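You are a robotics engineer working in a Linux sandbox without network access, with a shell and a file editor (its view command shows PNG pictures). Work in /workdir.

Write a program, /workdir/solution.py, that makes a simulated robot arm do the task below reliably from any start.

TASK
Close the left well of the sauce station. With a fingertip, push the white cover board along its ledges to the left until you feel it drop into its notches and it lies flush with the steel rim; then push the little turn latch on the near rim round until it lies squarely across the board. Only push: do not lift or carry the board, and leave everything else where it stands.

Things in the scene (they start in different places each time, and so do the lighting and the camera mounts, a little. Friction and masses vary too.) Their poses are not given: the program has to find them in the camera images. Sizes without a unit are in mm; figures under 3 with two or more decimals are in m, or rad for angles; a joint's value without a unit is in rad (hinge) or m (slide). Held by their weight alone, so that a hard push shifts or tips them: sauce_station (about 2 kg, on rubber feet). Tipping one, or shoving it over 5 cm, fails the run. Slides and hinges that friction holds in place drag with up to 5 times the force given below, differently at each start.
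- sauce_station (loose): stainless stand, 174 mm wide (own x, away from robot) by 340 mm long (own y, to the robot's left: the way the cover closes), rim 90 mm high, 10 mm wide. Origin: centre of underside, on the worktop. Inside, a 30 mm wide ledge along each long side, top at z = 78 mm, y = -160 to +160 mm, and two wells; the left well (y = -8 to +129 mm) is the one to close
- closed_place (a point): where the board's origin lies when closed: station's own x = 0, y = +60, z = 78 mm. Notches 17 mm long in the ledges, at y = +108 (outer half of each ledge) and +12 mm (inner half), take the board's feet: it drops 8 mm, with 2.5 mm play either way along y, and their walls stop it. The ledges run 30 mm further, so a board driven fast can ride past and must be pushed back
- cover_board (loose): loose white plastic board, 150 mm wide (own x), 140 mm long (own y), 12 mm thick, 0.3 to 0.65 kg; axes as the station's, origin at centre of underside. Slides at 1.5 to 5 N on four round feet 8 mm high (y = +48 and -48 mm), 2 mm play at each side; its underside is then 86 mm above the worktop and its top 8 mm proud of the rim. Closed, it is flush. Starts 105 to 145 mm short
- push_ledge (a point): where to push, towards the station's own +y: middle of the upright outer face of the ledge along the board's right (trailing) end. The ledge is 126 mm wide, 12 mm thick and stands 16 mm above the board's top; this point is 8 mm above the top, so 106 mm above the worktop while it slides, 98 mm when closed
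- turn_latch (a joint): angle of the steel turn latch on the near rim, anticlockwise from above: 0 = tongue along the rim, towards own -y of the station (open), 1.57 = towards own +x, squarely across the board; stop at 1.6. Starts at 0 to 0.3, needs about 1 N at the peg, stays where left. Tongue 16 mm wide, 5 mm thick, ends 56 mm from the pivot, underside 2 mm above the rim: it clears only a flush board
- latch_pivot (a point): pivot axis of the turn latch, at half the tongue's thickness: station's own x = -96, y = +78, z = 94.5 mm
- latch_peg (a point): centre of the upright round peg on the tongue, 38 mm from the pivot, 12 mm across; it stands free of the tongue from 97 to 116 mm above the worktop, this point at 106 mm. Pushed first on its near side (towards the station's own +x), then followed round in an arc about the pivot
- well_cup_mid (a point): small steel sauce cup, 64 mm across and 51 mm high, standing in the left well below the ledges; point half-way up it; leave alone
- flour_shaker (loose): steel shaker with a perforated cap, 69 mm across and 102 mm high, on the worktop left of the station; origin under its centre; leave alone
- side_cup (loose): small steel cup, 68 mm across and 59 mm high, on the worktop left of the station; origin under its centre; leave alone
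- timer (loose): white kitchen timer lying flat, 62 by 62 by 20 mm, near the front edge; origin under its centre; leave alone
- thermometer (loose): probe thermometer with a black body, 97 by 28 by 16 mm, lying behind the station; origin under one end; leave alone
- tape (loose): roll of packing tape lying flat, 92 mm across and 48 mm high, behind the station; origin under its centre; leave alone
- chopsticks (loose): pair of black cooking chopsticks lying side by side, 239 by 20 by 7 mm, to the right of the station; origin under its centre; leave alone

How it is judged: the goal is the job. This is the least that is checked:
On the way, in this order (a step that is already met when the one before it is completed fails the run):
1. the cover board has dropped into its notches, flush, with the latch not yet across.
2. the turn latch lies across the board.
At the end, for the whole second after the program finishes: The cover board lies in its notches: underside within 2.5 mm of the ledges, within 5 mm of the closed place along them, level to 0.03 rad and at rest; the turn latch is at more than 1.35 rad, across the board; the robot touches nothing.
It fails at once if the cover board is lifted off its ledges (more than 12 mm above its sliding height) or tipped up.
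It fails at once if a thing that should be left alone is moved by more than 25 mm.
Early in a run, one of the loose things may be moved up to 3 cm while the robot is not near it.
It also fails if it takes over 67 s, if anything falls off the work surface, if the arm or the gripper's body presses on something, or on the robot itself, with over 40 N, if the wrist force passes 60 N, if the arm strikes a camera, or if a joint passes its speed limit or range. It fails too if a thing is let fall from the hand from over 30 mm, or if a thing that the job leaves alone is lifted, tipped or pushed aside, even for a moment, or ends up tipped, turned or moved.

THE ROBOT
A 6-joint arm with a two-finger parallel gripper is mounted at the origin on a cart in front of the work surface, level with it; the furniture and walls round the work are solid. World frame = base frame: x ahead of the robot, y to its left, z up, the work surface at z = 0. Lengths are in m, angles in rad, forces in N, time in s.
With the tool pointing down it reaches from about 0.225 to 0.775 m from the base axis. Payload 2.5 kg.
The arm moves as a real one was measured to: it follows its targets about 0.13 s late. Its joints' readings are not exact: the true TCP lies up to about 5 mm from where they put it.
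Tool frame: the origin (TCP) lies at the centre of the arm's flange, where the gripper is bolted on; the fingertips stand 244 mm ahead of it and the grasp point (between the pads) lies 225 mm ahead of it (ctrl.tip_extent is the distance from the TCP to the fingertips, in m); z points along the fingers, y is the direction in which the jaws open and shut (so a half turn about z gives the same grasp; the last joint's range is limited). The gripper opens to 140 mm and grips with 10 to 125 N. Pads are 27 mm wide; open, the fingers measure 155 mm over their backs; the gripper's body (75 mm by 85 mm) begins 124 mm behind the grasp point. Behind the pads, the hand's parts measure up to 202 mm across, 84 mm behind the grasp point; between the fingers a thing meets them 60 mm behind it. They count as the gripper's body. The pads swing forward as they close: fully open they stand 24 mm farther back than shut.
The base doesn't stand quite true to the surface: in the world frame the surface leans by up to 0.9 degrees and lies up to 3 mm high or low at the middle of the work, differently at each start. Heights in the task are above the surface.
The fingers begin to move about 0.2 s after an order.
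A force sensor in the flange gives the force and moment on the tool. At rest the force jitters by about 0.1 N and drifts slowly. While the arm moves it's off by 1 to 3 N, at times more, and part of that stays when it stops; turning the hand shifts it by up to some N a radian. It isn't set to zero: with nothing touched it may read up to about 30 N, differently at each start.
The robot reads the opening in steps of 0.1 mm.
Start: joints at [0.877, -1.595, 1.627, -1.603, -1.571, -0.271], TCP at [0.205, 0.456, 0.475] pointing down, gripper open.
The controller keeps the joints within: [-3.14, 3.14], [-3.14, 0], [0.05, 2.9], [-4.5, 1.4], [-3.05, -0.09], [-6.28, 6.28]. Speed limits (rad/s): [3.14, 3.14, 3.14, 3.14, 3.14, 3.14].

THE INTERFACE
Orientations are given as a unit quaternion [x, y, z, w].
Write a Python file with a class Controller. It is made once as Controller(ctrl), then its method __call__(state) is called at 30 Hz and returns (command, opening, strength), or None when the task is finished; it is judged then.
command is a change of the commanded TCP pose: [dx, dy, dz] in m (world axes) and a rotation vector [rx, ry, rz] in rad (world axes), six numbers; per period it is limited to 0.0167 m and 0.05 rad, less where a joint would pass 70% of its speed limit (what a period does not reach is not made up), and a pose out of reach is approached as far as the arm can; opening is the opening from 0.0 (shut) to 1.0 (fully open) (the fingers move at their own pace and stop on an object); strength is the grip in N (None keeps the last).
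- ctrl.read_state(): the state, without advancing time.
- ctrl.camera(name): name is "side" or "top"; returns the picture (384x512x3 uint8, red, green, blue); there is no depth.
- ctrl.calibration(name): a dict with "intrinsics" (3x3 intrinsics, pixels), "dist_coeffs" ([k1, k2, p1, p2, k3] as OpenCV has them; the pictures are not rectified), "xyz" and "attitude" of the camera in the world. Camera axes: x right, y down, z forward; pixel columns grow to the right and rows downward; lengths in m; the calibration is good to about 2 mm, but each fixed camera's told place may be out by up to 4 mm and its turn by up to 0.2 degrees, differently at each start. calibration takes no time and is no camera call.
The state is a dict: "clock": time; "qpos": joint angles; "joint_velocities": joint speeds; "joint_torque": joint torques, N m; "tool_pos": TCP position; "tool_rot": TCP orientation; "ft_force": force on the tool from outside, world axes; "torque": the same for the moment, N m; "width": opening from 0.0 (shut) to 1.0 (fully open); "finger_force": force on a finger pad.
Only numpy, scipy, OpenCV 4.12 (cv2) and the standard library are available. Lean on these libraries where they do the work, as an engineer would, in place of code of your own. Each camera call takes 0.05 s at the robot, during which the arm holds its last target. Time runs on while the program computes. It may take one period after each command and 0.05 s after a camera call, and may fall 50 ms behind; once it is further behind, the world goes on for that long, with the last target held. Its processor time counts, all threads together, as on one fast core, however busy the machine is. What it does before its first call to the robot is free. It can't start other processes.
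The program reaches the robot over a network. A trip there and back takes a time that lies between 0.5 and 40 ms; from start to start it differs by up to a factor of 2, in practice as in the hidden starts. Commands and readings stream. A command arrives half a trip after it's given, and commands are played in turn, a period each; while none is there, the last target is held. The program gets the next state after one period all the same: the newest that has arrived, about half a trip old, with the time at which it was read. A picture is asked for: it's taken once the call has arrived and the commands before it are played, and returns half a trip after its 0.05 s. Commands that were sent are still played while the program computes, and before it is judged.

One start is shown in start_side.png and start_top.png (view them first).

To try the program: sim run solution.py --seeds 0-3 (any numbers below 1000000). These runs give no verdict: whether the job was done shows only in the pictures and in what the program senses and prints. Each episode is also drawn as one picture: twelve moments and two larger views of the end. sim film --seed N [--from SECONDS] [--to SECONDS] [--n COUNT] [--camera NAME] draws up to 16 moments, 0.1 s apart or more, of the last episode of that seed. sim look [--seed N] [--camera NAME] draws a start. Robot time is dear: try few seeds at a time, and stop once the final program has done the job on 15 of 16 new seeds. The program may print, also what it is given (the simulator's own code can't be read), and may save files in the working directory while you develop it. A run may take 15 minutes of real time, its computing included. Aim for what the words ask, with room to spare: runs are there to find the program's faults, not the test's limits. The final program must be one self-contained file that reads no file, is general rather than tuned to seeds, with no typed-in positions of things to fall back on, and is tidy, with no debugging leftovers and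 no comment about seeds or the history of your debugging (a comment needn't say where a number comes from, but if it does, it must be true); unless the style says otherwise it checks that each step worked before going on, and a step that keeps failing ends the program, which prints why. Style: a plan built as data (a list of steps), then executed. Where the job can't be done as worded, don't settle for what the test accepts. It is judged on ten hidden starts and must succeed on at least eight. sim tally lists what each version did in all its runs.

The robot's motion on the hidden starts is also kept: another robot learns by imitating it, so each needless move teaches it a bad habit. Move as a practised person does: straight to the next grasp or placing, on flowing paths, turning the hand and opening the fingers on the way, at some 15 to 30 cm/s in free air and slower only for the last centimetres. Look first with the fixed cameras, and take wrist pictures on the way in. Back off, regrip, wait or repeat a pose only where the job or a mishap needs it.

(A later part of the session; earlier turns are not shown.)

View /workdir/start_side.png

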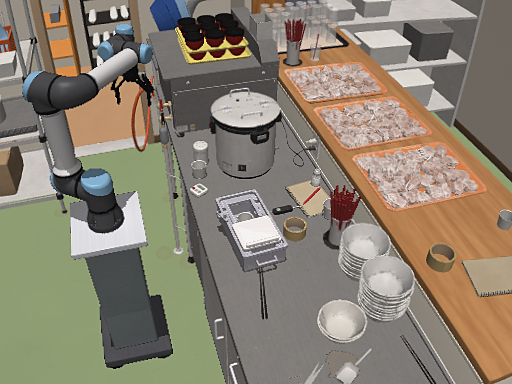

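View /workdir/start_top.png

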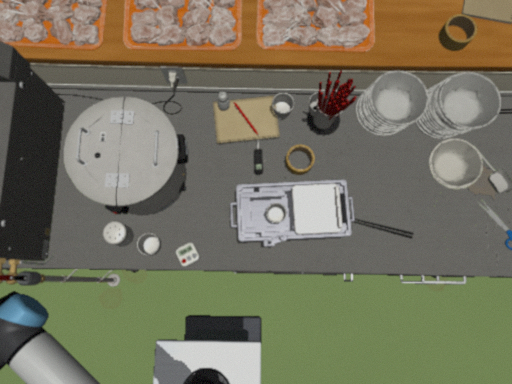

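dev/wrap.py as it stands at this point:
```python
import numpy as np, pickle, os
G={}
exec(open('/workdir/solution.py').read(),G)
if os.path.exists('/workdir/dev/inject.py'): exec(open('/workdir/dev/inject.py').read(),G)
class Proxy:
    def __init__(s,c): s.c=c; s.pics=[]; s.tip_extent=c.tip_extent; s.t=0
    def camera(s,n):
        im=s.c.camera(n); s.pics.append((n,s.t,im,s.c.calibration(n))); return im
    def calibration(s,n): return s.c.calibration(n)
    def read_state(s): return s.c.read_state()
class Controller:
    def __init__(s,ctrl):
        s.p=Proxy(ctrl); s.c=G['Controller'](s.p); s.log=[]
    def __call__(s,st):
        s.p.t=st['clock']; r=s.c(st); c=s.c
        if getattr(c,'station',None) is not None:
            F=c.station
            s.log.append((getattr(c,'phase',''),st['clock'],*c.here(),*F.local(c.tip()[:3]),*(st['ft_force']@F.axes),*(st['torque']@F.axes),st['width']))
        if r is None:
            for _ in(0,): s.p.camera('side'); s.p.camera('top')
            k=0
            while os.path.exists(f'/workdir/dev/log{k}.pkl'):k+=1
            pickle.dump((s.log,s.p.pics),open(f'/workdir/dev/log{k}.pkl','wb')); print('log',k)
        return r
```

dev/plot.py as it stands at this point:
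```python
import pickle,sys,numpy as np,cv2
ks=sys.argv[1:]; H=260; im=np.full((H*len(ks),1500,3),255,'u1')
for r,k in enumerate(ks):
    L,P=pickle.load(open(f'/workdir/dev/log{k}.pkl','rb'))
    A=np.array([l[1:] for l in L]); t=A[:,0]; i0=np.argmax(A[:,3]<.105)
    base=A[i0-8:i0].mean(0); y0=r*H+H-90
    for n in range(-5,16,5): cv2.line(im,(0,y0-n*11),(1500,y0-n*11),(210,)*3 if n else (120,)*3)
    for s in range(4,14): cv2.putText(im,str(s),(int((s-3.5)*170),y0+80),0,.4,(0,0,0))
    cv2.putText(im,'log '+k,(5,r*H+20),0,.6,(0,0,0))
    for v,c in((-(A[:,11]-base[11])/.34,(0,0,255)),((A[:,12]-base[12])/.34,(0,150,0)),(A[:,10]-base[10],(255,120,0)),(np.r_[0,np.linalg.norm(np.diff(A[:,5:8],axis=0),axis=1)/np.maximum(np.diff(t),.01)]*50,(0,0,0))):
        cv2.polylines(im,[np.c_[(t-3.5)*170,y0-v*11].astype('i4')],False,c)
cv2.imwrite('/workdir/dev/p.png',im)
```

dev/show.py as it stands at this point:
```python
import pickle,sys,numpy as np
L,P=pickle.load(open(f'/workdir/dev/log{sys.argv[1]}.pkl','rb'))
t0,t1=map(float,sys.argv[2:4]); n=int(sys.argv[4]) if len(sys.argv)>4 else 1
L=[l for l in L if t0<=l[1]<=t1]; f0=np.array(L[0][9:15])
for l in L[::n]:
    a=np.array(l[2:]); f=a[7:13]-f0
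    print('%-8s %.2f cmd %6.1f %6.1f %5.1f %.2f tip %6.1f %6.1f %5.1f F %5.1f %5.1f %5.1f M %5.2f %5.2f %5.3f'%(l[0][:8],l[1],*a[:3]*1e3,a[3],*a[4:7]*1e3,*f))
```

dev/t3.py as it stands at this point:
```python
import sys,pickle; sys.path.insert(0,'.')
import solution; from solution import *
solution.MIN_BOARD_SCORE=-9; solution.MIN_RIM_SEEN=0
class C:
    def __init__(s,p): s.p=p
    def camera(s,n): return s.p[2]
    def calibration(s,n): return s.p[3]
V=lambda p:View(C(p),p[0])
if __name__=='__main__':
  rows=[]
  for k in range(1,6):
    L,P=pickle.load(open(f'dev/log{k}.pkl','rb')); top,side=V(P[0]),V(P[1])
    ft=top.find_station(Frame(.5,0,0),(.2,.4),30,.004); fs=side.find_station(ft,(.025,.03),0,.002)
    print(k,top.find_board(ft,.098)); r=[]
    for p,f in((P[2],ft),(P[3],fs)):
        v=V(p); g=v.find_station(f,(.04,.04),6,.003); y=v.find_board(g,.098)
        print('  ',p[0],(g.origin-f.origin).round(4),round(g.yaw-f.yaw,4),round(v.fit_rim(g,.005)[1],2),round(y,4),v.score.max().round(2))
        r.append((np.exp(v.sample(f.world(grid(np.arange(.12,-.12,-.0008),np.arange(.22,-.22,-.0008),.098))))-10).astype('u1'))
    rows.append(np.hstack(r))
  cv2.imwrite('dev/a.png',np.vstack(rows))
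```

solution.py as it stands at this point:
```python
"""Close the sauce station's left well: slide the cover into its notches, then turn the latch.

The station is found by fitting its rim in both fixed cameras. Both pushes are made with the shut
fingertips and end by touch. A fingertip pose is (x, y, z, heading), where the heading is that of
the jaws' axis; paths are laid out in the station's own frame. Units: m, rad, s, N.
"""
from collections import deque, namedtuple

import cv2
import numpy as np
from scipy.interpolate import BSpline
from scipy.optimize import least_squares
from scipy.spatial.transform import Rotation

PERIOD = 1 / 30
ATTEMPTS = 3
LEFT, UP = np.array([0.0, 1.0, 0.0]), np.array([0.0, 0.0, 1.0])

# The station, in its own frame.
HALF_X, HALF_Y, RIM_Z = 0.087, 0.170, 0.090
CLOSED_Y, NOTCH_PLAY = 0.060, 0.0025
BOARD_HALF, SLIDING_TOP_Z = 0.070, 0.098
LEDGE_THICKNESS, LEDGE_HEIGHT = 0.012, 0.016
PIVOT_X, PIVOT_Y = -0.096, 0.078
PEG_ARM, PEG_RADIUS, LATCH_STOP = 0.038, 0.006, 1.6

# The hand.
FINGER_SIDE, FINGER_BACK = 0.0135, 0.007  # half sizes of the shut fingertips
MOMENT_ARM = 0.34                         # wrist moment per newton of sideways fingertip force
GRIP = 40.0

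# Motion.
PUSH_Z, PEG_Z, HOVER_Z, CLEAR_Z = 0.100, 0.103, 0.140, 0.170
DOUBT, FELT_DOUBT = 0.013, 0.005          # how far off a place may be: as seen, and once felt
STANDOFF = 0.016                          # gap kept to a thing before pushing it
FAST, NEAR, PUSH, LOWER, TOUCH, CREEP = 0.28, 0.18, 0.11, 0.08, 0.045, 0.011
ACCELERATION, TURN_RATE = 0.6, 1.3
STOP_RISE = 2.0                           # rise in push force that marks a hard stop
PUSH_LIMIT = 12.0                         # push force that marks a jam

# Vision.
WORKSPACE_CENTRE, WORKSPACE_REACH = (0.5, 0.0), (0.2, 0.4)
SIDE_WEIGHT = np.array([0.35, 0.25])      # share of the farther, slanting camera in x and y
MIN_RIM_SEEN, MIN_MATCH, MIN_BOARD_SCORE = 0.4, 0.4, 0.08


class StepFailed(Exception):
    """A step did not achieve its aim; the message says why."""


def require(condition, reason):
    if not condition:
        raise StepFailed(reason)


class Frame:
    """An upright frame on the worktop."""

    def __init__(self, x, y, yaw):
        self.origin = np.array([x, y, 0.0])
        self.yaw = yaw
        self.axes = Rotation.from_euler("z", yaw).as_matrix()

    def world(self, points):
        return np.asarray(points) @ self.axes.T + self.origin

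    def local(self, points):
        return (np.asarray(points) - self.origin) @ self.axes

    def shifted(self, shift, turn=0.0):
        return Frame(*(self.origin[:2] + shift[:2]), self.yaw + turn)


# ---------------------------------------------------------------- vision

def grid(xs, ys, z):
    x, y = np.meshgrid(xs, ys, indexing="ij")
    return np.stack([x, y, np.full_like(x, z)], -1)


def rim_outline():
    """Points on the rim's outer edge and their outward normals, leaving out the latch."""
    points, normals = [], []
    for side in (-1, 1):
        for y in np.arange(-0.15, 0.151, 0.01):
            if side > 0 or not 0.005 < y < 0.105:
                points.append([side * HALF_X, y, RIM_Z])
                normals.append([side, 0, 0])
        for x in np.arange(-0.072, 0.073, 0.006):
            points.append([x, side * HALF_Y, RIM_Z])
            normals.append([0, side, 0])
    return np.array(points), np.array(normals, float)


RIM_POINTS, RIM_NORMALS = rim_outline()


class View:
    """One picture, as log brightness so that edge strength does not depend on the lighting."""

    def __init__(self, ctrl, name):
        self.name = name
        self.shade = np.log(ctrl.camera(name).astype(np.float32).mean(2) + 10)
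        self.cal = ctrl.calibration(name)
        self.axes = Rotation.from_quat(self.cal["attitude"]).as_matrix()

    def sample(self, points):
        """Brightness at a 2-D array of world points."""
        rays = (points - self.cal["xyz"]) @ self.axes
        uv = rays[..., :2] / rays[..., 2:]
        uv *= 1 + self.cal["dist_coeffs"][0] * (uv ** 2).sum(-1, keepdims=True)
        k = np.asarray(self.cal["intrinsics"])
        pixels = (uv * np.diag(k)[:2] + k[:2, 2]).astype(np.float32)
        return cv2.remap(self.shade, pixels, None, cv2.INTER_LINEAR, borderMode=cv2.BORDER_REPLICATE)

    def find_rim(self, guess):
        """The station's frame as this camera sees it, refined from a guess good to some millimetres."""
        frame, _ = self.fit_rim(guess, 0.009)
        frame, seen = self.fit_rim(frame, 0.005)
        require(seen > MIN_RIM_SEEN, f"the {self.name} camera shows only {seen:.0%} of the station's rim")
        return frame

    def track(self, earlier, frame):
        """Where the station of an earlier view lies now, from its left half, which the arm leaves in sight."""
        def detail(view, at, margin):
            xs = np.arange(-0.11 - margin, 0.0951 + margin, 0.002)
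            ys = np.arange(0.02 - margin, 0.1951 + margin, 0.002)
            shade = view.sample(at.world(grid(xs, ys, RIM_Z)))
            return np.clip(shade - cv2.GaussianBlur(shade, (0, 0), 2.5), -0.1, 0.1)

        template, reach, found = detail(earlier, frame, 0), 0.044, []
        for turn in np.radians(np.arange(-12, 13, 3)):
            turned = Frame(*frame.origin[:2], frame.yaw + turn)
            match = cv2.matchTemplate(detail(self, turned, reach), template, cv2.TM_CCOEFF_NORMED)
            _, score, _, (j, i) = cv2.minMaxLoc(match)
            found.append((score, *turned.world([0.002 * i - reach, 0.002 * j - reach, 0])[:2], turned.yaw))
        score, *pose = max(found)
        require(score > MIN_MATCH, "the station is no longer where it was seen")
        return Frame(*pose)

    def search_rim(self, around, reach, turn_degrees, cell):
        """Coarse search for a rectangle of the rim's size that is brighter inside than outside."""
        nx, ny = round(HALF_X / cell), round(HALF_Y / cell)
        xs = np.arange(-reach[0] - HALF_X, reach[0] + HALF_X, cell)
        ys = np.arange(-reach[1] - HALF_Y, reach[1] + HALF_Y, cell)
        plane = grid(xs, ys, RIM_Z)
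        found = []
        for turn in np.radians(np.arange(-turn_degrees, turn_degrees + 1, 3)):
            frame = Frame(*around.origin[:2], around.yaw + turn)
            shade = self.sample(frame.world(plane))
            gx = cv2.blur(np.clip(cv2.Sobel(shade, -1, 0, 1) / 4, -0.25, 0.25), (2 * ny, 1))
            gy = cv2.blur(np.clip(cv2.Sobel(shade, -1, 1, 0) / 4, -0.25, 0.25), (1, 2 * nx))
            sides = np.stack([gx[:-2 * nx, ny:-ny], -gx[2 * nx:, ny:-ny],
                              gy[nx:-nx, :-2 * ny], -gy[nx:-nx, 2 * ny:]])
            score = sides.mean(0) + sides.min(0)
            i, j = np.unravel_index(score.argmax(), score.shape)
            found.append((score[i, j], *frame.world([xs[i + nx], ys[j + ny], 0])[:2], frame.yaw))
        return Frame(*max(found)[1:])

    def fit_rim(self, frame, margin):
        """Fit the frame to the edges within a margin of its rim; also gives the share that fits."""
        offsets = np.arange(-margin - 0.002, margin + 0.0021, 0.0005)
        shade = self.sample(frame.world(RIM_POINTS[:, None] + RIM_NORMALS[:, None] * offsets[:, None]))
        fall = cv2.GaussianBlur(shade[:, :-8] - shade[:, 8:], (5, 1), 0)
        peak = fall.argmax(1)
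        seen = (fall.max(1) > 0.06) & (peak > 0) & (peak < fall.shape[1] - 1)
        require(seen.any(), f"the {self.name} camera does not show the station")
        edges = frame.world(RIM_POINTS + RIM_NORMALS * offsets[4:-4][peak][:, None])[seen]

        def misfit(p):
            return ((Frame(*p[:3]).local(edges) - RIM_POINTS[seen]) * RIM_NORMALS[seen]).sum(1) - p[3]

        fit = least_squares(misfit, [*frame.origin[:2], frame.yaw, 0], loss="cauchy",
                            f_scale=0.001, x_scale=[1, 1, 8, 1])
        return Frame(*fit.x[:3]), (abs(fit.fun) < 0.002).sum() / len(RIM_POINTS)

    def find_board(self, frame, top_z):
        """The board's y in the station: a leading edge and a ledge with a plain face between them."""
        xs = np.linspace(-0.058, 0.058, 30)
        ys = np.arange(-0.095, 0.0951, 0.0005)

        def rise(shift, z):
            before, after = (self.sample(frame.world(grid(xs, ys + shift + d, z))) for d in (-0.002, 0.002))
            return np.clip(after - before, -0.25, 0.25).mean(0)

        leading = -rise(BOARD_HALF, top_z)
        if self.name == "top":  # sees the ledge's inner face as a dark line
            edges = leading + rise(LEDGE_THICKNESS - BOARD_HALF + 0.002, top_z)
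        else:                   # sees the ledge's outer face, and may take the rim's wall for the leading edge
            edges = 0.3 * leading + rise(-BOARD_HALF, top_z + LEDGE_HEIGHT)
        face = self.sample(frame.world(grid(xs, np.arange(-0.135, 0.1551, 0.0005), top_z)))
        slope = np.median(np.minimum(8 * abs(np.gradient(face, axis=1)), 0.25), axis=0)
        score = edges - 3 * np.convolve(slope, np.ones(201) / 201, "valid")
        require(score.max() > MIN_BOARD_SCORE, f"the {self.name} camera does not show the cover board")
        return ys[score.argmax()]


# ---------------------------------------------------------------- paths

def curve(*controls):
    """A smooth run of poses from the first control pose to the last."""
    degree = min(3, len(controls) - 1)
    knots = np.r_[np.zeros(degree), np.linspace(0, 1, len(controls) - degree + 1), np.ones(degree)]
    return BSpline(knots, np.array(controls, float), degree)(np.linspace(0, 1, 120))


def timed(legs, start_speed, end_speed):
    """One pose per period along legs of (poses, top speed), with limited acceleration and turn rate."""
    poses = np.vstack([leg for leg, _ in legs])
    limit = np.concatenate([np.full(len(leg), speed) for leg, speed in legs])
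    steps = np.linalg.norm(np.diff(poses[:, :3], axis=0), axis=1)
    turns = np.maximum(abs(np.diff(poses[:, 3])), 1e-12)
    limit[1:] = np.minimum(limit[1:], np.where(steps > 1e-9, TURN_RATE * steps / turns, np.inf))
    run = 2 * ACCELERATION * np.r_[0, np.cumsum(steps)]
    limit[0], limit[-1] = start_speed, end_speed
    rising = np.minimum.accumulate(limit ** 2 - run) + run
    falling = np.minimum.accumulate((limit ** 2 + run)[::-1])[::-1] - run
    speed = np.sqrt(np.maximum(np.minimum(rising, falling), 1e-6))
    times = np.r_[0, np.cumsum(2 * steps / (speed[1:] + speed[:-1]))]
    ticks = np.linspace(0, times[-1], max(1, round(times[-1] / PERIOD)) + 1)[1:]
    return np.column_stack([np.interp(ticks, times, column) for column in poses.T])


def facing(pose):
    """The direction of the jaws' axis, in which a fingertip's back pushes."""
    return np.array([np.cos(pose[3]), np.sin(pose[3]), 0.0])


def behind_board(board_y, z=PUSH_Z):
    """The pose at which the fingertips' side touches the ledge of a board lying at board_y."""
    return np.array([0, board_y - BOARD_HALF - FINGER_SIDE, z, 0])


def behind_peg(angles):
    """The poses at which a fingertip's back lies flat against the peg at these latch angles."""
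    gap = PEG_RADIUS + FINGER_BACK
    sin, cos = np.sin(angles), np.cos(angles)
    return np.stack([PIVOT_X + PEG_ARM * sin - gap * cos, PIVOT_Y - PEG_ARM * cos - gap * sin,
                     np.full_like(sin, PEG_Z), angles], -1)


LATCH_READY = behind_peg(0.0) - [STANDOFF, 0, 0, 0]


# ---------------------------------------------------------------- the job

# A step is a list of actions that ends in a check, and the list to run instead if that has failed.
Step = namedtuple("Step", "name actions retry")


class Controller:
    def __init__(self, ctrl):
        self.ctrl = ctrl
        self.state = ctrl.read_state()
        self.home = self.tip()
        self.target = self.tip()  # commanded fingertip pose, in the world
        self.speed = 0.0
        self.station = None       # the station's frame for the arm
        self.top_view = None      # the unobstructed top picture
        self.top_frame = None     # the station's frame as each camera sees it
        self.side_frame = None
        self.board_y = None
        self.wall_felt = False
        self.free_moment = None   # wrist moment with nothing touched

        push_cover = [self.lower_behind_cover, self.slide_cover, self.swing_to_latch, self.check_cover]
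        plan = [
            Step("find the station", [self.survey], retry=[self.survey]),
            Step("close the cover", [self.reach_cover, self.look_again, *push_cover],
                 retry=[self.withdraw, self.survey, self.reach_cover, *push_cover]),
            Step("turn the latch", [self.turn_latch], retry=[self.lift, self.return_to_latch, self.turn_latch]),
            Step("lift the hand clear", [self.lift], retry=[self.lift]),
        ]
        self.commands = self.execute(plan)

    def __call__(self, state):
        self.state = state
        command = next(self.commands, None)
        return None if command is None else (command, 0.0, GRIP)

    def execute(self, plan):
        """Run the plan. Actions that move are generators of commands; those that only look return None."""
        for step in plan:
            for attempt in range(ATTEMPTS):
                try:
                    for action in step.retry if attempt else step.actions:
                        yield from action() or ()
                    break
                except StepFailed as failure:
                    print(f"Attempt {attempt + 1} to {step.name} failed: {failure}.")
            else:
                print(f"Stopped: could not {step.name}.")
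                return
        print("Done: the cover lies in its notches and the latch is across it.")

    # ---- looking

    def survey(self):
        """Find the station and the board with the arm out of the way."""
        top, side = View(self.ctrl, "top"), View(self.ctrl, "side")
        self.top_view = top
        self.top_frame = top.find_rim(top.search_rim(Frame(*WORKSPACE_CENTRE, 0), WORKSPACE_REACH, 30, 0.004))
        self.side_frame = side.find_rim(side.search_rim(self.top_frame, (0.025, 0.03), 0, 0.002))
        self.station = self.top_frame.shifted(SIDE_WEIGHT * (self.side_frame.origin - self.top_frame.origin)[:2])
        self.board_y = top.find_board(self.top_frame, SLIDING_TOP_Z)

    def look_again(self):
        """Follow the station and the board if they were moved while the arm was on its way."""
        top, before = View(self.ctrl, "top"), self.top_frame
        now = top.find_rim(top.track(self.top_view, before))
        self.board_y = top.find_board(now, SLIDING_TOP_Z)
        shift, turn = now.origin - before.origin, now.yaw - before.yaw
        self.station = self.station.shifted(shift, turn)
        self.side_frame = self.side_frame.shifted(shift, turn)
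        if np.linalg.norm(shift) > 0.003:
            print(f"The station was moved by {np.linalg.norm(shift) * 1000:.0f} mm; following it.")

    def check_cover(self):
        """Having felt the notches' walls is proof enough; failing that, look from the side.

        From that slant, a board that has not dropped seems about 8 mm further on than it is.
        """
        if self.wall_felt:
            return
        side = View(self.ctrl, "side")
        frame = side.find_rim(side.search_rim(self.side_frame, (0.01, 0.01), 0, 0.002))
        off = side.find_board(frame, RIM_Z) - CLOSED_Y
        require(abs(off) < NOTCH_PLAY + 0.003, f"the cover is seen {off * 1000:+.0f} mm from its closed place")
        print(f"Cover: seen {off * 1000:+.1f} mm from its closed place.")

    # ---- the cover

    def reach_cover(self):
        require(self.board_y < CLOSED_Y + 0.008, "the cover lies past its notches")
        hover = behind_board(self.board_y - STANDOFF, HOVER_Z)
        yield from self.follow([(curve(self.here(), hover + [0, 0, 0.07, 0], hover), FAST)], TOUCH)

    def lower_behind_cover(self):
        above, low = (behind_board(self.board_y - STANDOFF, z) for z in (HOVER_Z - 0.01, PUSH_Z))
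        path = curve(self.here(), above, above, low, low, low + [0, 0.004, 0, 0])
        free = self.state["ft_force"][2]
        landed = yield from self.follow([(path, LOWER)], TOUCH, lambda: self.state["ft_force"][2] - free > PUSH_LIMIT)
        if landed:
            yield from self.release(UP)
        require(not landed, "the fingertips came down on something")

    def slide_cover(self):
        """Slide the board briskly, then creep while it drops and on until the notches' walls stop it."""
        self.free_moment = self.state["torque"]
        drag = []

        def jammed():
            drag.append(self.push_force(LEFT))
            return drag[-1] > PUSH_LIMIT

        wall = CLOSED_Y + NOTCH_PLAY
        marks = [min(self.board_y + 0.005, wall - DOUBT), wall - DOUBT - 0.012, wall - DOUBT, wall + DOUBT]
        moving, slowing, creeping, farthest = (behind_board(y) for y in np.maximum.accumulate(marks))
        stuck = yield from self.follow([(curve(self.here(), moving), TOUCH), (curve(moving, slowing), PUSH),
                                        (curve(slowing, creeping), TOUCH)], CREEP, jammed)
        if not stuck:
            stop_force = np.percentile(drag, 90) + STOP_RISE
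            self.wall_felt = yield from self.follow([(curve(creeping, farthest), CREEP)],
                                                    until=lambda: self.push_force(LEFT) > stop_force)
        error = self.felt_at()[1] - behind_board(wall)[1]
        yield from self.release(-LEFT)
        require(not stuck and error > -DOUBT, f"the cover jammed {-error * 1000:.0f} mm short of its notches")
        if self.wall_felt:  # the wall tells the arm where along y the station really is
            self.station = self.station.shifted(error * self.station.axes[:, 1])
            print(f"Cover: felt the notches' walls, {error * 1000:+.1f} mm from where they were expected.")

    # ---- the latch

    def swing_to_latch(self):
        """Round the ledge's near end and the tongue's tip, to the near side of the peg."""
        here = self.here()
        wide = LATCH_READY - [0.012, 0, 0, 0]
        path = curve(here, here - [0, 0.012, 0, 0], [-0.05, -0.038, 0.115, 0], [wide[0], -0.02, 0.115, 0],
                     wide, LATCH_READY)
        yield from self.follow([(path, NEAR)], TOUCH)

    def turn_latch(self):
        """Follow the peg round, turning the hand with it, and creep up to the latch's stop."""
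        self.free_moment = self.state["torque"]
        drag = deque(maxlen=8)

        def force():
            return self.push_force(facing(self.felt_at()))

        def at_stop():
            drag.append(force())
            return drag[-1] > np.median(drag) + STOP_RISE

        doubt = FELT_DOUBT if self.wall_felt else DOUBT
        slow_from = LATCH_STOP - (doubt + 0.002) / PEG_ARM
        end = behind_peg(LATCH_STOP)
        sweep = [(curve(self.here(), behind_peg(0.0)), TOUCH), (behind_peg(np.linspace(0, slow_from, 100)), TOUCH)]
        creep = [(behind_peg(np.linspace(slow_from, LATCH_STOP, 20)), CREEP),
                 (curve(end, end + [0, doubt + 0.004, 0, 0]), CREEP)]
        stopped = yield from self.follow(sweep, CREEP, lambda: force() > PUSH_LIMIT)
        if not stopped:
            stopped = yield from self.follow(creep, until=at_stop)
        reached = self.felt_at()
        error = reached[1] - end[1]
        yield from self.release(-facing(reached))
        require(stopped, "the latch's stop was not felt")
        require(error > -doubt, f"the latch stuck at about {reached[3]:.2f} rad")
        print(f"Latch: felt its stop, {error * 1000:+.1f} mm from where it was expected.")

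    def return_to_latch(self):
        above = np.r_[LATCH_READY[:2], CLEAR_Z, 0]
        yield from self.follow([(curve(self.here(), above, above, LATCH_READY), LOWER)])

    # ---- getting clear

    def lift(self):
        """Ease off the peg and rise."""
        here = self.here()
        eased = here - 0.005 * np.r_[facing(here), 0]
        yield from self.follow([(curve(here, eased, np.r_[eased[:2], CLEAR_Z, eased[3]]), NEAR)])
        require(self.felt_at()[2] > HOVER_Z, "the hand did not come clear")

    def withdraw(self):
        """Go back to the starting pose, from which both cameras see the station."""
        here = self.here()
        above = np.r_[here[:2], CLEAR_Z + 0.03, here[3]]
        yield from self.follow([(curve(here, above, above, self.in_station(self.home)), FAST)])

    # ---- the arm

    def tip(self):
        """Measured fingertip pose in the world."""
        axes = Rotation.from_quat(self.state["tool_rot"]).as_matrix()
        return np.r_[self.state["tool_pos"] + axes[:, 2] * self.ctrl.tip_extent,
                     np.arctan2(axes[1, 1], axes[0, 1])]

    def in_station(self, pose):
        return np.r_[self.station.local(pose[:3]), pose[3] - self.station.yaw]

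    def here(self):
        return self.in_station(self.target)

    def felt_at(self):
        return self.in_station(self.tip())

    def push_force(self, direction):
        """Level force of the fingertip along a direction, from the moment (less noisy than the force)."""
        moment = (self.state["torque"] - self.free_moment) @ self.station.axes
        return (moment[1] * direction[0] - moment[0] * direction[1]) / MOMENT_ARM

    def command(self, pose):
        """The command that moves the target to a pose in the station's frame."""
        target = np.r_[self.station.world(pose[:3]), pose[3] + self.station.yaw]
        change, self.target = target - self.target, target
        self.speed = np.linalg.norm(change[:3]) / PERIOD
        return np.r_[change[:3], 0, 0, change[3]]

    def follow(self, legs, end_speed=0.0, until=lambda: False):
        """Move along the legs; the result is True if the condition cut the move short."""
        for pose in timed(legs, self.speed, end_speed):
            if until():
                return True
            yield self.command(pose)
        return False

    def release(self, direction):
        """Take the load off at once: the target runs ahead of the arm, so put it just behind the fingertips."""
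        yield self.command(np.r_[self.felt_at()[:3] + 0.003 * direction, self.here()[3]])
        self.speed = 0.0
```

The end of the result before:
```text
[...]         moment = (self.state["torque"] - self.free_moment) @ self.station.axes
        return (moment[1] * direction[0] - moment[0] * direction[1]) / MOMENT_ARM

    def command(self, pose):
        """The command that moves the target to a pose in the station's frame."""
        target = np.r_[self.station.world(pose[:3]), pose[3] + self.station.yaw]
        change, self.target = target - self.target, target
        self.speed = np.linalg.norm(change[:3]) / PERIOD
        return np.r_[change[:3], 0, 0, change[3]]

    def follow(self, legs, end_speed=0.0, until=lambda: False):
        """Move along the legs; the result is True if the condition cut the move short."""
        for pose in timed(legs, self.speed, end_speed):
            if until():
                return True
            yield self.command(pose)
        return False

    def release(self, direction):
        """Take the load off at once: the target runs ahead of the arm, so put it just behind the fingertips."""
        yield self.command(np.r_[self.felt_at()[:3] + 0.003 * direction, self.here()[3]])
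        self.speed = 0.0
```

```bash
cd /workdir; cat > dev/edit3.py <<'E'
s=open('solution.py').read()
def rep(a,b):
    global s
    assert s.count(a)==1,a; s=s.replace(a,b)
rep('''        yield self.command(np.r_[self.felt_at()[:3] + 0.003 * direction, self.here()[3]])
''','''        here = self.here()
        eased = np.r_[self.felt_at()[:3] + 0.003 * direction, here[3]]
        for pose in np.linspace(here, eased, 2 + int(np.linalg.norm(eased - here) / MAX_STEP))[1:]:
            yield self.command(pose)
''')
rep('PERIOD = 1 / 30\n','PERIOD, MAX_STEP = 1 / 30, 0.012\n')
rep('''        self.side_frame = side.find_rim(side.search_rim(self.top_frame, (0.025, 0.03), 0, 0.002))
''','''        try:
            self.side_frame = side.find_rim(side.search_rim(self.top_frame, (0.022, 0.025), 0, 0.002))
        except StepFailed as failure:
            print(f"Going by the top camera alone: {failure}.")
            self.side_frame = self.top_frame
''')
rep('''        free = self.state["ft_force"][2]
        landed = yield from self.follow([(path, LOWER)], TOUCH, lambda: self.state["ft_force"][2] - free > PUSH_LIMIT)''','''        limit = self.state["ft_force"][2] + PUSH_LIMIT
        landed = yield from self.follow([(path, LOWER)], TOUCH, lambda: self.state["ft_force"][2] > limit)''')
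rep('''        """Having felt the notches' walls is proof enough; failing that, look from the side.''','''        """The cover is home if the notches' walls were felt; failing that, look from the side.''')
rep('WORKSPACE_CENTRE, WORKSPACE_REACH = (0.5, 0.0), (0.2, 0.4)\n',"WORKSPACE_CENTRE, WORKSPACE_REACH = (0.5, 0.0), (0.2, 0.4)  # searched for the station's centre\n")
open('solution.py','w').write(s)
E
python3 dev/edit3.py; sim run solution.py --seeds 100-107 | grep -v drawn
```

```text
seed 100: ran (13.74 s, 0.15 s of it while the program computed)
  peaks (forces smoothed over 0.04 s; joint_speed as a share of its limit): {'wrist_N': 6.77, 'joint_speed': 0.34}
  printed:
    Cover: felt the notches' walls, +3.7 mm from where they were expected.
    Latch: felt its stop, +0.1 mm from where it was expected.
    Done: the cover lies in its notches and the latch is across it.
seed 101: ran (13.13 s, 0.14 s of it while the program computed)
  peaks (forces smoothed over 0.04 s; joint_speed as a share of its limit): {'wrist_N': 6.58, 'joint_speed': 0.34}
  printed:
    Cover: felt the notches' walls, -2.1 mm from where they were expected.
    Latch: felt its stop, +0.1 mm from where it was expected.
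    Done: the cover lies in its notches and the latch is across it.
seed 102: ran (13.35 s, 0.16 s of it while the program computed)
  peaks (forces smoothed over 0.04 s; joint_speed as a share of its limit): {'wrist_N': 6.88, 'joint_speed': 0.34}
  printed:
    Cover: felt the notches' walls, -0.9 mm from where they were expected.
    Latch: felt its stop, +0.0 mm from where it was expected.
    Done: the cover lies in its notches and the latch is across it.
seed 103: ran (12.72 s, 0.15 s of it while the program computed)
  peaks (forces smoothed over 0.04 s; joint_speed as a share of its limit): {'wrist_N': 8.0, 'joint_speed': 0.33}
  printed:
    Cover: felt the notches' walls, -11.0 mm from where they were expected.
    Latch: felt its stop, +0.0 mm from where it was expected.
    Done: the cover lies in its notches and the latch is across it.
seed 104: ran (24.62 s)
  peaks (forces smoothed over 0.04 s; joint_speed as a share of its limit): {'wrist_N': 8.18, 'joint_speed': 0.39}
  printed:
    Cover: felt the notches' walls, -0.2 mm from where they were expected.
    Attempt 1 to turn the latch failed: the latch's stop was not felt.
    Attempt 2 to turn the latch failed: the latch's stop was not felt.
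    Attempt 3 to turn the latch failed: the latch's stop was not felt.
    Stopped: could not turn the latch.
seed 105: ran (12.93 s, 0.13 s of it while the program computed)
  peaks (forces smoothed over 0.04 s; joint_speed as a share of its limit): {'wrist_N': 7.61, 'joint_speed': 0.34}
  printed:
    Cover: felt the notches' walls, -6.6 mm from where they were expected.
    Latch: felt its stop, -0.1 mm from where it was expected.
    Done: the cover lies in its notches and the latch is across it.
seed 106: ran (13.53 s, 0.14 s of it while the program computed)
  peaks (forces smoothed over 0.04 s; joint_speed as a share of its limit): {'wrist_N': 6.98, 'joint_speed': 0.33}
  printed:
    Cover: felt the notches' walls, +2.2 mm from where they were expected.
    Latch: felt its stop, -0.4 mm from where it was expected.
    Done: the cover lies in its notches and the latch is across it.
seed 107: ran (13.66 s, 0.16 s of it while the program computed)
  peaks (forces smoothed over 0.04 s; joint_speed as a share of its limit): {'wrist_N': 6.86, 'joint_speed': 0.34}
  printed:
    Cover: felt the notches' walls, -0.6 mm from where they were expected.
    Latch: felt its stop, +0.1 mm from where it was expected.
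    Done: the cover lies in its notches and the latch is across it.
8 run
```

```bash
cd /workdir; sim run dev/wrap.py --seeds 103 | grep -v drawn; sim run dev/wrap.py --seeds 104 | grep -v drawn; python3 dev/plot.py 13 14; python3 dev/show.py 14 8.6 12.2 2; cat > dev/t7.py <<'E'
import sys; sys.path.insert(0,'dev')
from t3 import *
rows=[]
for k in sys.argv[1:]:
    L,P=pickle.load(open(f'dev/log{k}.pkl','rb')); top,side=V(P[0]),V(P[1])
    ft=top.find_rim(top.search_rim(Frame(.5,0,0),(.2,.4),30,.004)); fs=side.find_rim(side.search_rim(ft,(.022,.025),0,.002))
    print(k,ft.origin,ft.yaw,(fs.origin-ft.origin).round(4),top.fit_rim(ft,.005)[1],side.fit_rim(fs,.005)[1])
    rows.append(np.hstack([(np.exp(V(p).sample(f.world(grid(np.arange(.12,-.13,-.0008),np.arange(.2,-.2,-.0008),.09))))-10).clip(0,255).astype('u1') for p,f in((P[0],ft),(P[1],fs),(P[-2],fs))]))
cv2.imwrite('dev/a.png',np.vstack(rows))
E
python3 dev/t7.py 13 14
```

View /workdir/dev/p.png

View /workdir/dev/a.png

```text
seed 103: ran (12.82 s, 0.15 s of it while the program computed)
  peaks (forces smoothed over 0.04 s; joint_speed as a share of its limit): {'wrist_N': 7.66, 'joint_speed': 0.33}
  printed:
    Cover: felt the notches' walls, -11.2 mm from where they were expected.
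    Latch: felt its stop, +0.1 mm from where it was expected.
    Done: the cover lies in its notches and the latch is across it.
    log 13
1 run
seed 104: ran (24.95 s, 0.15 s of it while the program computed)
  peaks (forces smoothed over 0.04 s; joint_speed as a share of its limit): {'wrist_N': 8.18, 'joint_speed': 0.39}
  printed:
    Cover: felt the notches' walls, +0.1 mm from where they were expected.
    Attempt 1 to turn the latch failed: the latch's stop was not felt.
    Attempt 2 to turn the latch failed: the latch's stop was not felt.
    Attempt 3 to turn the latch failed: the latch's stop was not felt.
    Stopped: could not turn the latch.
    log 14
1 run
         8.61 cmd -132.5   32.9 104.4 0.00 tip -128.2    4.7 109.9 F   0.0   0.0   0.0 M  0.00  0.00 0.000
         8.68 cmd -129.0   38.6 103.3 0.00 tip -131.4   15.5 107.9 F  -0.9   0.7  -0.1 M  0.07  0.01 -0.019
         8.74 cmd -125.0   40.0 103.0 0.00 tip -132.1   25.6 105.9 F  -0.2   2.2  -0.6 M  0.13  0.00 -0.010
         8.81 cmd -122.0   40.0 103.0 0.00 tip -130.5   33.2 104.4 F  -0.9   2.7  -1.2 M  0.19 -0.04 -0.009
         8.88 cmd -119.0   40.0 103.0 0.00 tip -127.4   37.5 103.6 F  -0.1   1.6  -2.2 M  0.15 -0.11 -0.019
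         8.94 cmd -116.0   40.0 103.0 0.00 tip -124.3   39.2 103.3 F  -0.4   1.6  -1.5 M  0.08 -0.11 -0.018
         9.01 cmd -112.9   40.0 103.0 0.00 tip -121.2   39.7 103.1 F  -0.6   1.7  -0.5 M  0.05 -0.11 -0.019
         9.07 cmd -109.9   40.0 103.0 0.00 tip -118.2   39.9 103.1 F   0.8   0.7  -1.3 M  0.04 -0.12 -0.009
         9.14 cmd -107.0   39.4 103.0 0.05 tip -115.1   40.0 103.0 F   0.0   0.4  -1.3 M  0.03 -0.11 -0.006
         9.21 cmd -104.1   38.7 103.0 0.13 tip -112.1   40.0 103.0 F   0.5   1.3  -0.1 M  0.05 -0.11 -0.008
         9.28 cmd -101.1   38.2 103.0 0.20 tip -109.1   39.7 103.0 F   0.8   2.9  -0.2 M  0.06 -0.11 -0.014
         9.34 cmd  -98.1   37.9 103.0 0.28 tip -106.2   39.1 103.0 F  -0.3   2.1  -0.3 M  0.05 -0.12 -0.023
         9.41 cmd  -95.1   37.8 103.0 0.35 tip -103.2   38.6 103.0 F  -0.0   1.9  -1.4 M  0.05 -0.12 -0.032
         9.47 cmd  -92.1   38.0 103.0 0.43 tip -100.3   38.2 103.0 F  -0.4   1.8  -0.5 M  0.05 -0.13 -0.042
         9.54 cmd  -89.1   38.4 103.0 0.50 tip  -97.3   38.0 103.0 F  -0.2   2.0  -1.2 M  0.05 -0.14 -0.040
         9.61 cmd  -86.2   39.1 103.0 0.58 tip  -94.4   37.9 103.0 F  -5.0   0.2  -0.2 M -0.42  1.18 -0.058
         9.68 cmd  -83.3   39.9 103.0 0.65 tip  -91.6   37.9 102.9 F  -2.9  -1.2  -0.4 M -1.10  1.04 -0.076
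         9.74 cmd  -80.5   41.0 103.0 0.73 tip  -88.6   38.1 103.0 F  -2.9  -4.1   0.0 M -1.77  0.83 -0.098
         9.81 cmd  -77.7   42.2 103.0 0.80 tip  -85.6   38.5 103.0 F  -1.6  -5.2  -1.5 M -2.40  0.49 -0.123
         9.88 cmd  -75.1   43.7 103.0 0.88 tip  -82.7   39.3 103.0 F  -1.7  -6.6  -2.2 M -2.17  0.39 -0.118
         9.94 cmd  -72.6   45.4 103.0 0.95 tip  -79.9   40.4 103.0 F  -1.7  -6.7  -2.7 M -2.24  0.21 -0.130
         10.01 cmd  -70.2   47.2 103.0 1.03 tip  -77.2   41.7 103.0 F  -1.6  -5.9  -3.3 M -2.23  0.07 -0.128
         10.07 cmd  -68.0   49.2 103.0 1.10 tip  -74.6   43.3 103.0 F  -1.7  -6.6  -2.6 M -2.20 -0.09 -0.129
         10.14 cmd  -65.9   51.4 103.0 1.18 tip  -72.0   45.0 103.0 F  -1.7  -4.9  -2.1 M -2.20 -0.23 -0.129
         10.21 cmd  -64.0   53.8 103.0 1.25 tip  -69.7   46.9 103.0 F  -0.9  -4.6  -4.1 M -2.17 -0.37 -0.138
         10.28 cmd  -62.3   56.2 103.0 1.33 tip  -67.4   48.9 103.1 F   0.7  -5.4  -1.3 M -2.19 -0.57 -0.144
         10.34 cmd  -60.8   58.7 103.0 1.40 tip  -65.3   51.1 103.1 F   1.5  -5.8  -3.4 M -2.16 -0.74 -0.150
         10.41 cmd  -60.2   59.7 103.0 1.43 tip  -63.4   53.5 103.1 F   2.1  -4.1  -4.6 M -2.11 -0.90 -0.144
         10.47 cmd  -59.9   60.4 103.0 1.45 tip  -61.8   55.9 103.1 F   2.4  -4.4  -3.4 M -1.98 -1.03 -0.136
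         10.54 cmd  -59.6   61.0 103.0 1.46 tip  -60.7   57.6 103.1 F   1.9  -4.0  -4.2 M -1.94 -1.14 -0.128
         10.61 cmd  -59.3   61.7 103.0 1.48 tip  -60.0   58.8 103.1 F   1.9  -4.0  -4.6 M -1.95 -1.26 -0.126
         10.68 cmd  -59.0   62.4 103.0 1.50 tip  -59.6   59.6 103.1 F   2.3  -4.2  -4.7 M -1.93 -1.30 -0.125
         10.74 cmd  -58.7   63.0 103.0 1.52 tip  -59.2   60.3 103.1 F   2.1  -5.0  -4.1 M -1.91 -1.34 -0.137
         10.81 cmd  -58.5   63.7 103.0 1.54 tip  -58.9   61.0 103.1 F   2.0  -4.4  -4.5 M -1.90 -1.37 -0.130
         10.88 cmd  -58.2   64.4 103.0 1.55 tip  -58.6   61.6 103.1 F   1.8  -4.7  -4.5 M -1.87 -1.40 -0.136
         10.94 cmd  -58.0   65.1 103.0 1.57 tip  -58.3   62.3 103.1 F   2.7  -4.2  -4.0 M -1.85 -1.44 -0.121
         11.01 cmd  -57.7   65.8 103.0 1.59 tip  -58.0   63.0 103.1 F   2.7  -3.9  -4.7 M -1.83 -1.47 -0.127
         11.07 cmd  -57.6   66.5 103.0 1.60 tip  -57.8   63.7 103.1 F   2.1  -4.2  -4.8 M -1.81 -1.50 -0.125
         11.14 cmd  -57.6   67.2 103.0 1.60 tip  -57.5   64.4 103.1 F   2.6  -4.3  -5.0 M -1.79 -1.54 -0.126
         11.21 cmd  -57.6   67.9 103.0 1.60 tip  -57.3   65.1 103.1 F   2.4  -3.9  -4.8 M -1.78 -1.58 -0.127
         11.28 cmd  -57.6   68.7 103.0 1.60 tip  -57.3   65.8 103.1 F   3.2  -4.1  -4.3 M -1.76 -1.59 -0.133
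         11.34 cmd  -57.6   69.4 103.0 1.60 tip  -57.2   66.6 103.1 F   3.1  -4.2  -4.6 M -1.74 -1.63 -0.131
         11.41 cmd  -57.6   70.1 103.0 1.60 tip  -57.2   67.3 103.1 F   2.6  -3.8  -4.8 M -1.72 -1.66 -0.130
         11.47 cmd  -57.6   70.8 103.0 1.60 tip  -57.2   68.0 103.1 F   2.8  -3.4  -4.7 M -1.71 -1.68 -0.131
         11.54 cmd  -57.6   71.6 103.0 1.60 tip  -57.2   68.8 103.1 F   2.8  -3.5  -4.8 M -1.68 -1.70 -0.123
         11.61 cmd  -57.6   72.3 103.0 1.60 tip  -57.2   69.5 103.1 F   3.2  -3.1  -4.5 M -1.67 -1.72 -0.130
         11.68 cmd  -57.6   73.0 103.0 1.60 tip  -57.2   70.2 103.1 F   3.2  -3.2  -4.5 M -1.65 -1.76 -0.128
         11.74 cmd  -57.6   73.7 103.0 1.60 tip  -57.2   71.0 103.2 F   3.3  -3.3  -4.2 M -1.64 -1.82 -0.118
         11.81 cmd  -57.6   74.5 103.0 1.60 tip  -57.1   71.7 103.2 F   2.9  -2.8  -3.9 M -1.56 -1.76 -0.123
         11.88 cmd  -57.6   75.1 103.0 1.60 tip  -57.1   72.4 103.2 F   3.1  -2.7  -3.4 M -1.57 -1.87 -0.126
         11.94 cmd  -57.0   69.4 103.3 1.60 tip  -57.0   73.1 103.3 F   2.9  -2.8  -3.4 M -1.49 -1.75 -0.123
         12.01 cmd  -56.9   68.1 105.7 1.60 tip  -57.0   73.2 103.3 F  -0.1   0.7  -1.9 M -0.49 -0.91 -0.102
         12.07 cmd  -56.9   66.9 111.1 1.60 tip  -57.2   71.4 103.3 F  -2.4   2.0  -1.5 M  0.25 -0.12 -0.077
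         12.14 cmd  -56.9   66.1 119.2 1.60 tip  -57.1   69.4 104.6 F  -1.8   2.6  -1.9 M  0.24 -0.13 -0.072
13 [ 0.53436351 -0.24306153  0.        ] 0.0269303503617447 [-0.0076 -0.002   0.    ] 0.9803921568627451 0.9607843137254902
14 [ 0.55738439 -0.21483108  0.        ] -0.2371955200946043 [ 0.     -0.0048  0.    ] 1.0 0.8137254901960784
```

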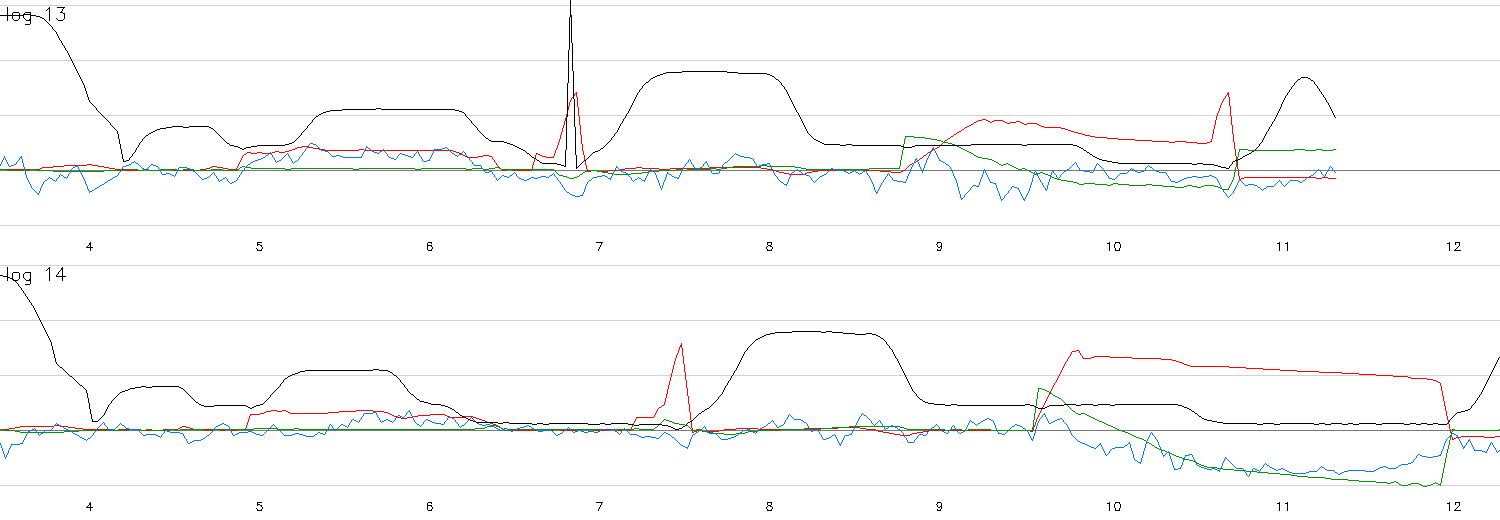

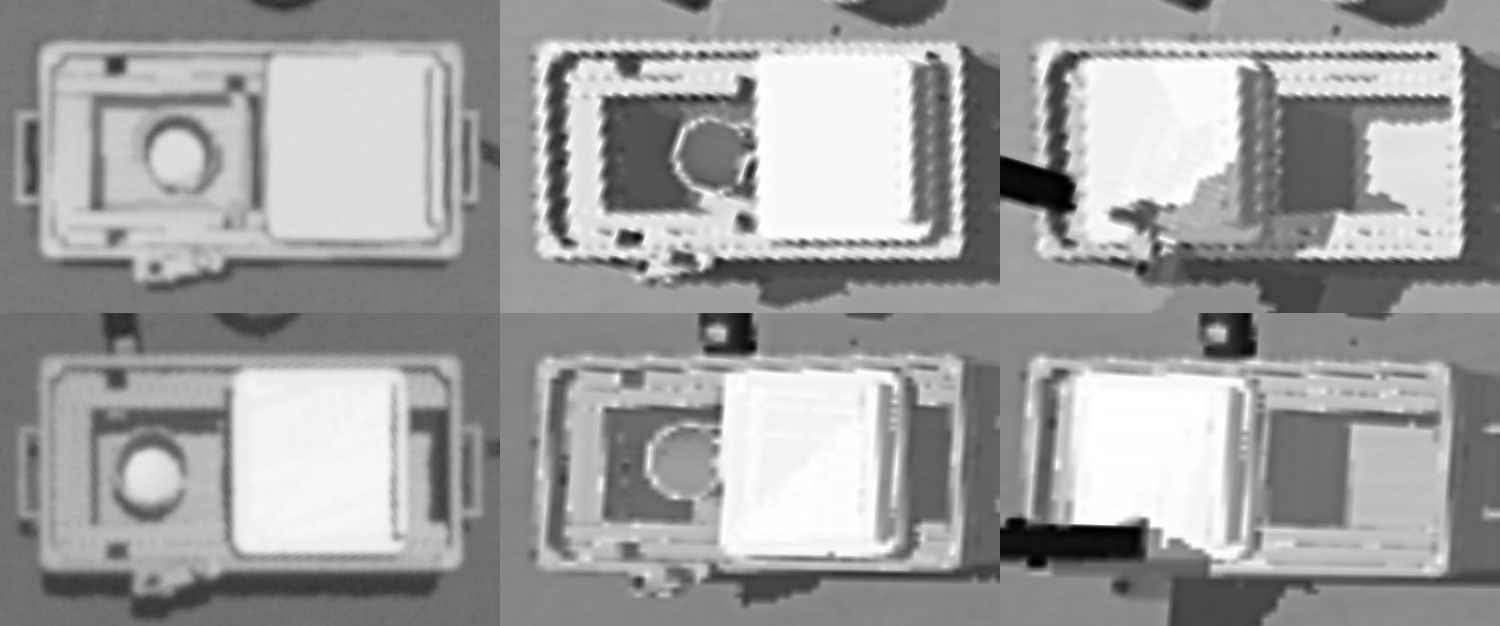

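```bash
cd /workdir; sim tally | tail -5; cat > dev/t8.py <<'E'
import sys; sys.path.insert(0,'dev')
from t3 import *
def latch(v,f):
    A=np.arange(-.1,.45,.005)[:,None]; s=np.arange(.024,.0481,.002)[None]
    def side(w): return v.sample(f.world(np.stack([PIVOT_X+s*np.sin(A)-w*np.cos(A),PIVOT_Y-s*np.cos(A)-w*np.sin(A),0*A+0*s+.097],-1)))
    sc=(side(.006)-side(.010)).mean(1); return A[sc.argmax(),0],sc.max()
ims=[]
for k in (0,4,6,7,8,9,10,13,14):
    L,P=pickle.load(open(f'dev/log{k}.pkl','rb')); top=V(P[0])
    ft=top.find_rim(top.search_rim(Frame(.5,0,0),(.2,.4),30,.004)); th,sc=latch(top,ft); th2,_=latch(V(P[2]),ft); yb=top.find_board(ft,.098)
    A=np.array([l[1:] for l in L]); t=A[:,0]; tip=A[:,5:8]; M=A[:,11:13]
    i0=np.argmax(tip[:,2]<.106); b=np.median(M[i0-8:i0],0); i=i0+np.argmax(-(M[i0:,0]-b[0])/.34>.6)
    e1=(tip[i-1:i+1,1].mean()-(yb-.0835))*1e3
    j0=np.argmax((tip[:,0]<-.118)&(tip[:,1]>.033)&(t>7)); j0+=4; b2=M[j0]; j=j0+np.argmax((M[j0:,1]-b2[1])/.34>.7)
    hd=A[j-6,4]; p=tip[j-1:j+1].mean(0); peg=np.array([PIVOT_X+.038*np.sin(th),PIVOT_Y-.038*np.cos(th)]); n=np.array([np.cos(hd),np.sin(hd)])
    ex=((p[:2]-peg)@n+.013)/n[0]
    Mt=lambda m,a:np.array([m[0]*np.cos(a)+m[1]*np.sin(a),-m[0]*np.sin(a)+m[1]*np.cos(a)])
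    e=np.argmax(A[j:,3]>.12)+j+3
    print(k,'th %.3f %.3f sc %.2f'%(th,th2,sc),'yb %.1f first contact err %.1f'%(yb*1e3,e1),'ex %.1f'%(ex*1e3),'bias',b.round(2),'world drift',(M[e]-b).round(2),'tool drift',(Mt(M[e],A[e,4])-b).round(2))
    im=cv2.cvtColor((np.exp(top.sample(ft.world(grid(np.arange(-.06,-.12,-.0002),np.arange(.1,.005,-.0002),.097))))-10).astype('u1'),8)
    for w in(-.008,.008):
        q=[(int((.1-(PIVOT_Y-s*np.cos(th)-w*np.sin(th)))/.0002),int((-.06-(PIVOT_X+s*np.sin(th)-w*np.cos(th)))/.0002)) for s in(0,.056)]; cv2.line(im,*q,(0,0,255))
    ims.append(im)
cv2.imwrite('dev/a.png',np.vstack([np.hstack(ims[i:i+3]) for i in(0,3,6)]))
E
python3 dev/t8.py
```

View /workdir/dev/a.png

```text
version 1, dev/cap.py: 10 runs, on seeds 0-9; peak wrist force 0 N, highest fall 0 mm, largest shift of a thing to be left alone 0 mm
version 2, dev/wrap.py: 15 runs, on seeds 0-8,103-104; peak wrist force 11 N, highest fall 2 mm, largest shift of a thing to be left alone 10 mm
version 3, solution.py as it stands: 8 runs, on seeds 100-107; peak wrist force 8 N, highest fall 1 mm, largest shift of a thing to be left alone 11 mm
0 th 0.050 0.050 sc 0.57 yb -71.0 first contact err -3.0 ex -1.1 bias [ 0.29 -0.21] world drift [-0.08  0.27] tool drift [-0.23 -0.  ]
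4 th 0.025 0.025 sc 0.43 yb -71.5 first contact err -1.2 ex 3.5 bias [-0.08  0.33] world drift [-0.04 -0.11] tool drift [ 0.3  -0.21]
6 th 0.115 0.105 sc 0.36 yb -69.5 first contact err -3.1 ex -0.6 bias [-0.1   0.01] world drift [ 0.07 -0.08] tool drift [0.04 0.03]
7 th 0.125 0.130 sc 0.33 yb -69.5 first contact err 3.6 ex -1.0 bias [ 0.01 -0.05] world drift [-0.03  0.02] tool drift [-0.04  0.06]
8 th 0.105 0.115 sc 0.36 yb -56.5 first contact err -6.5 ex -1.3 bias [0.05 0.21] world drift [-0.25 -0.2 ] tool drift [-0.03 -0.01]
9 th 0.125 0.125 sc 0.31 yb -69.5 first contact err -3.9 ex 1.9 bias [-0.64 -0.3 ] world drift [-0.2   0.13] tool drift [0.5  1.14]
10 th 0.005 0.005 sc 0.34 yb -61.0 first contact err -2.2 ex -3.3 bias [0.31 0.19] world drift [-0.05  0.14] tool drift [ 0.01 -0.46]
13 th 0.125 0.115 sc 0.46 yb -82.0 first contact err -10.0 ex 1.9 bias [ 0.18 -0.45] world drift [0.23 0.61] tool drift [-0.03  0.03]
14 th 0.215 0.225 sc 0.42 yb -55.5 first contact err 0.9 ex 5.6 bias [-0.13 -0.11] world drift [ 0.22 -0.  ] tool drift [0.01 0.02]
```

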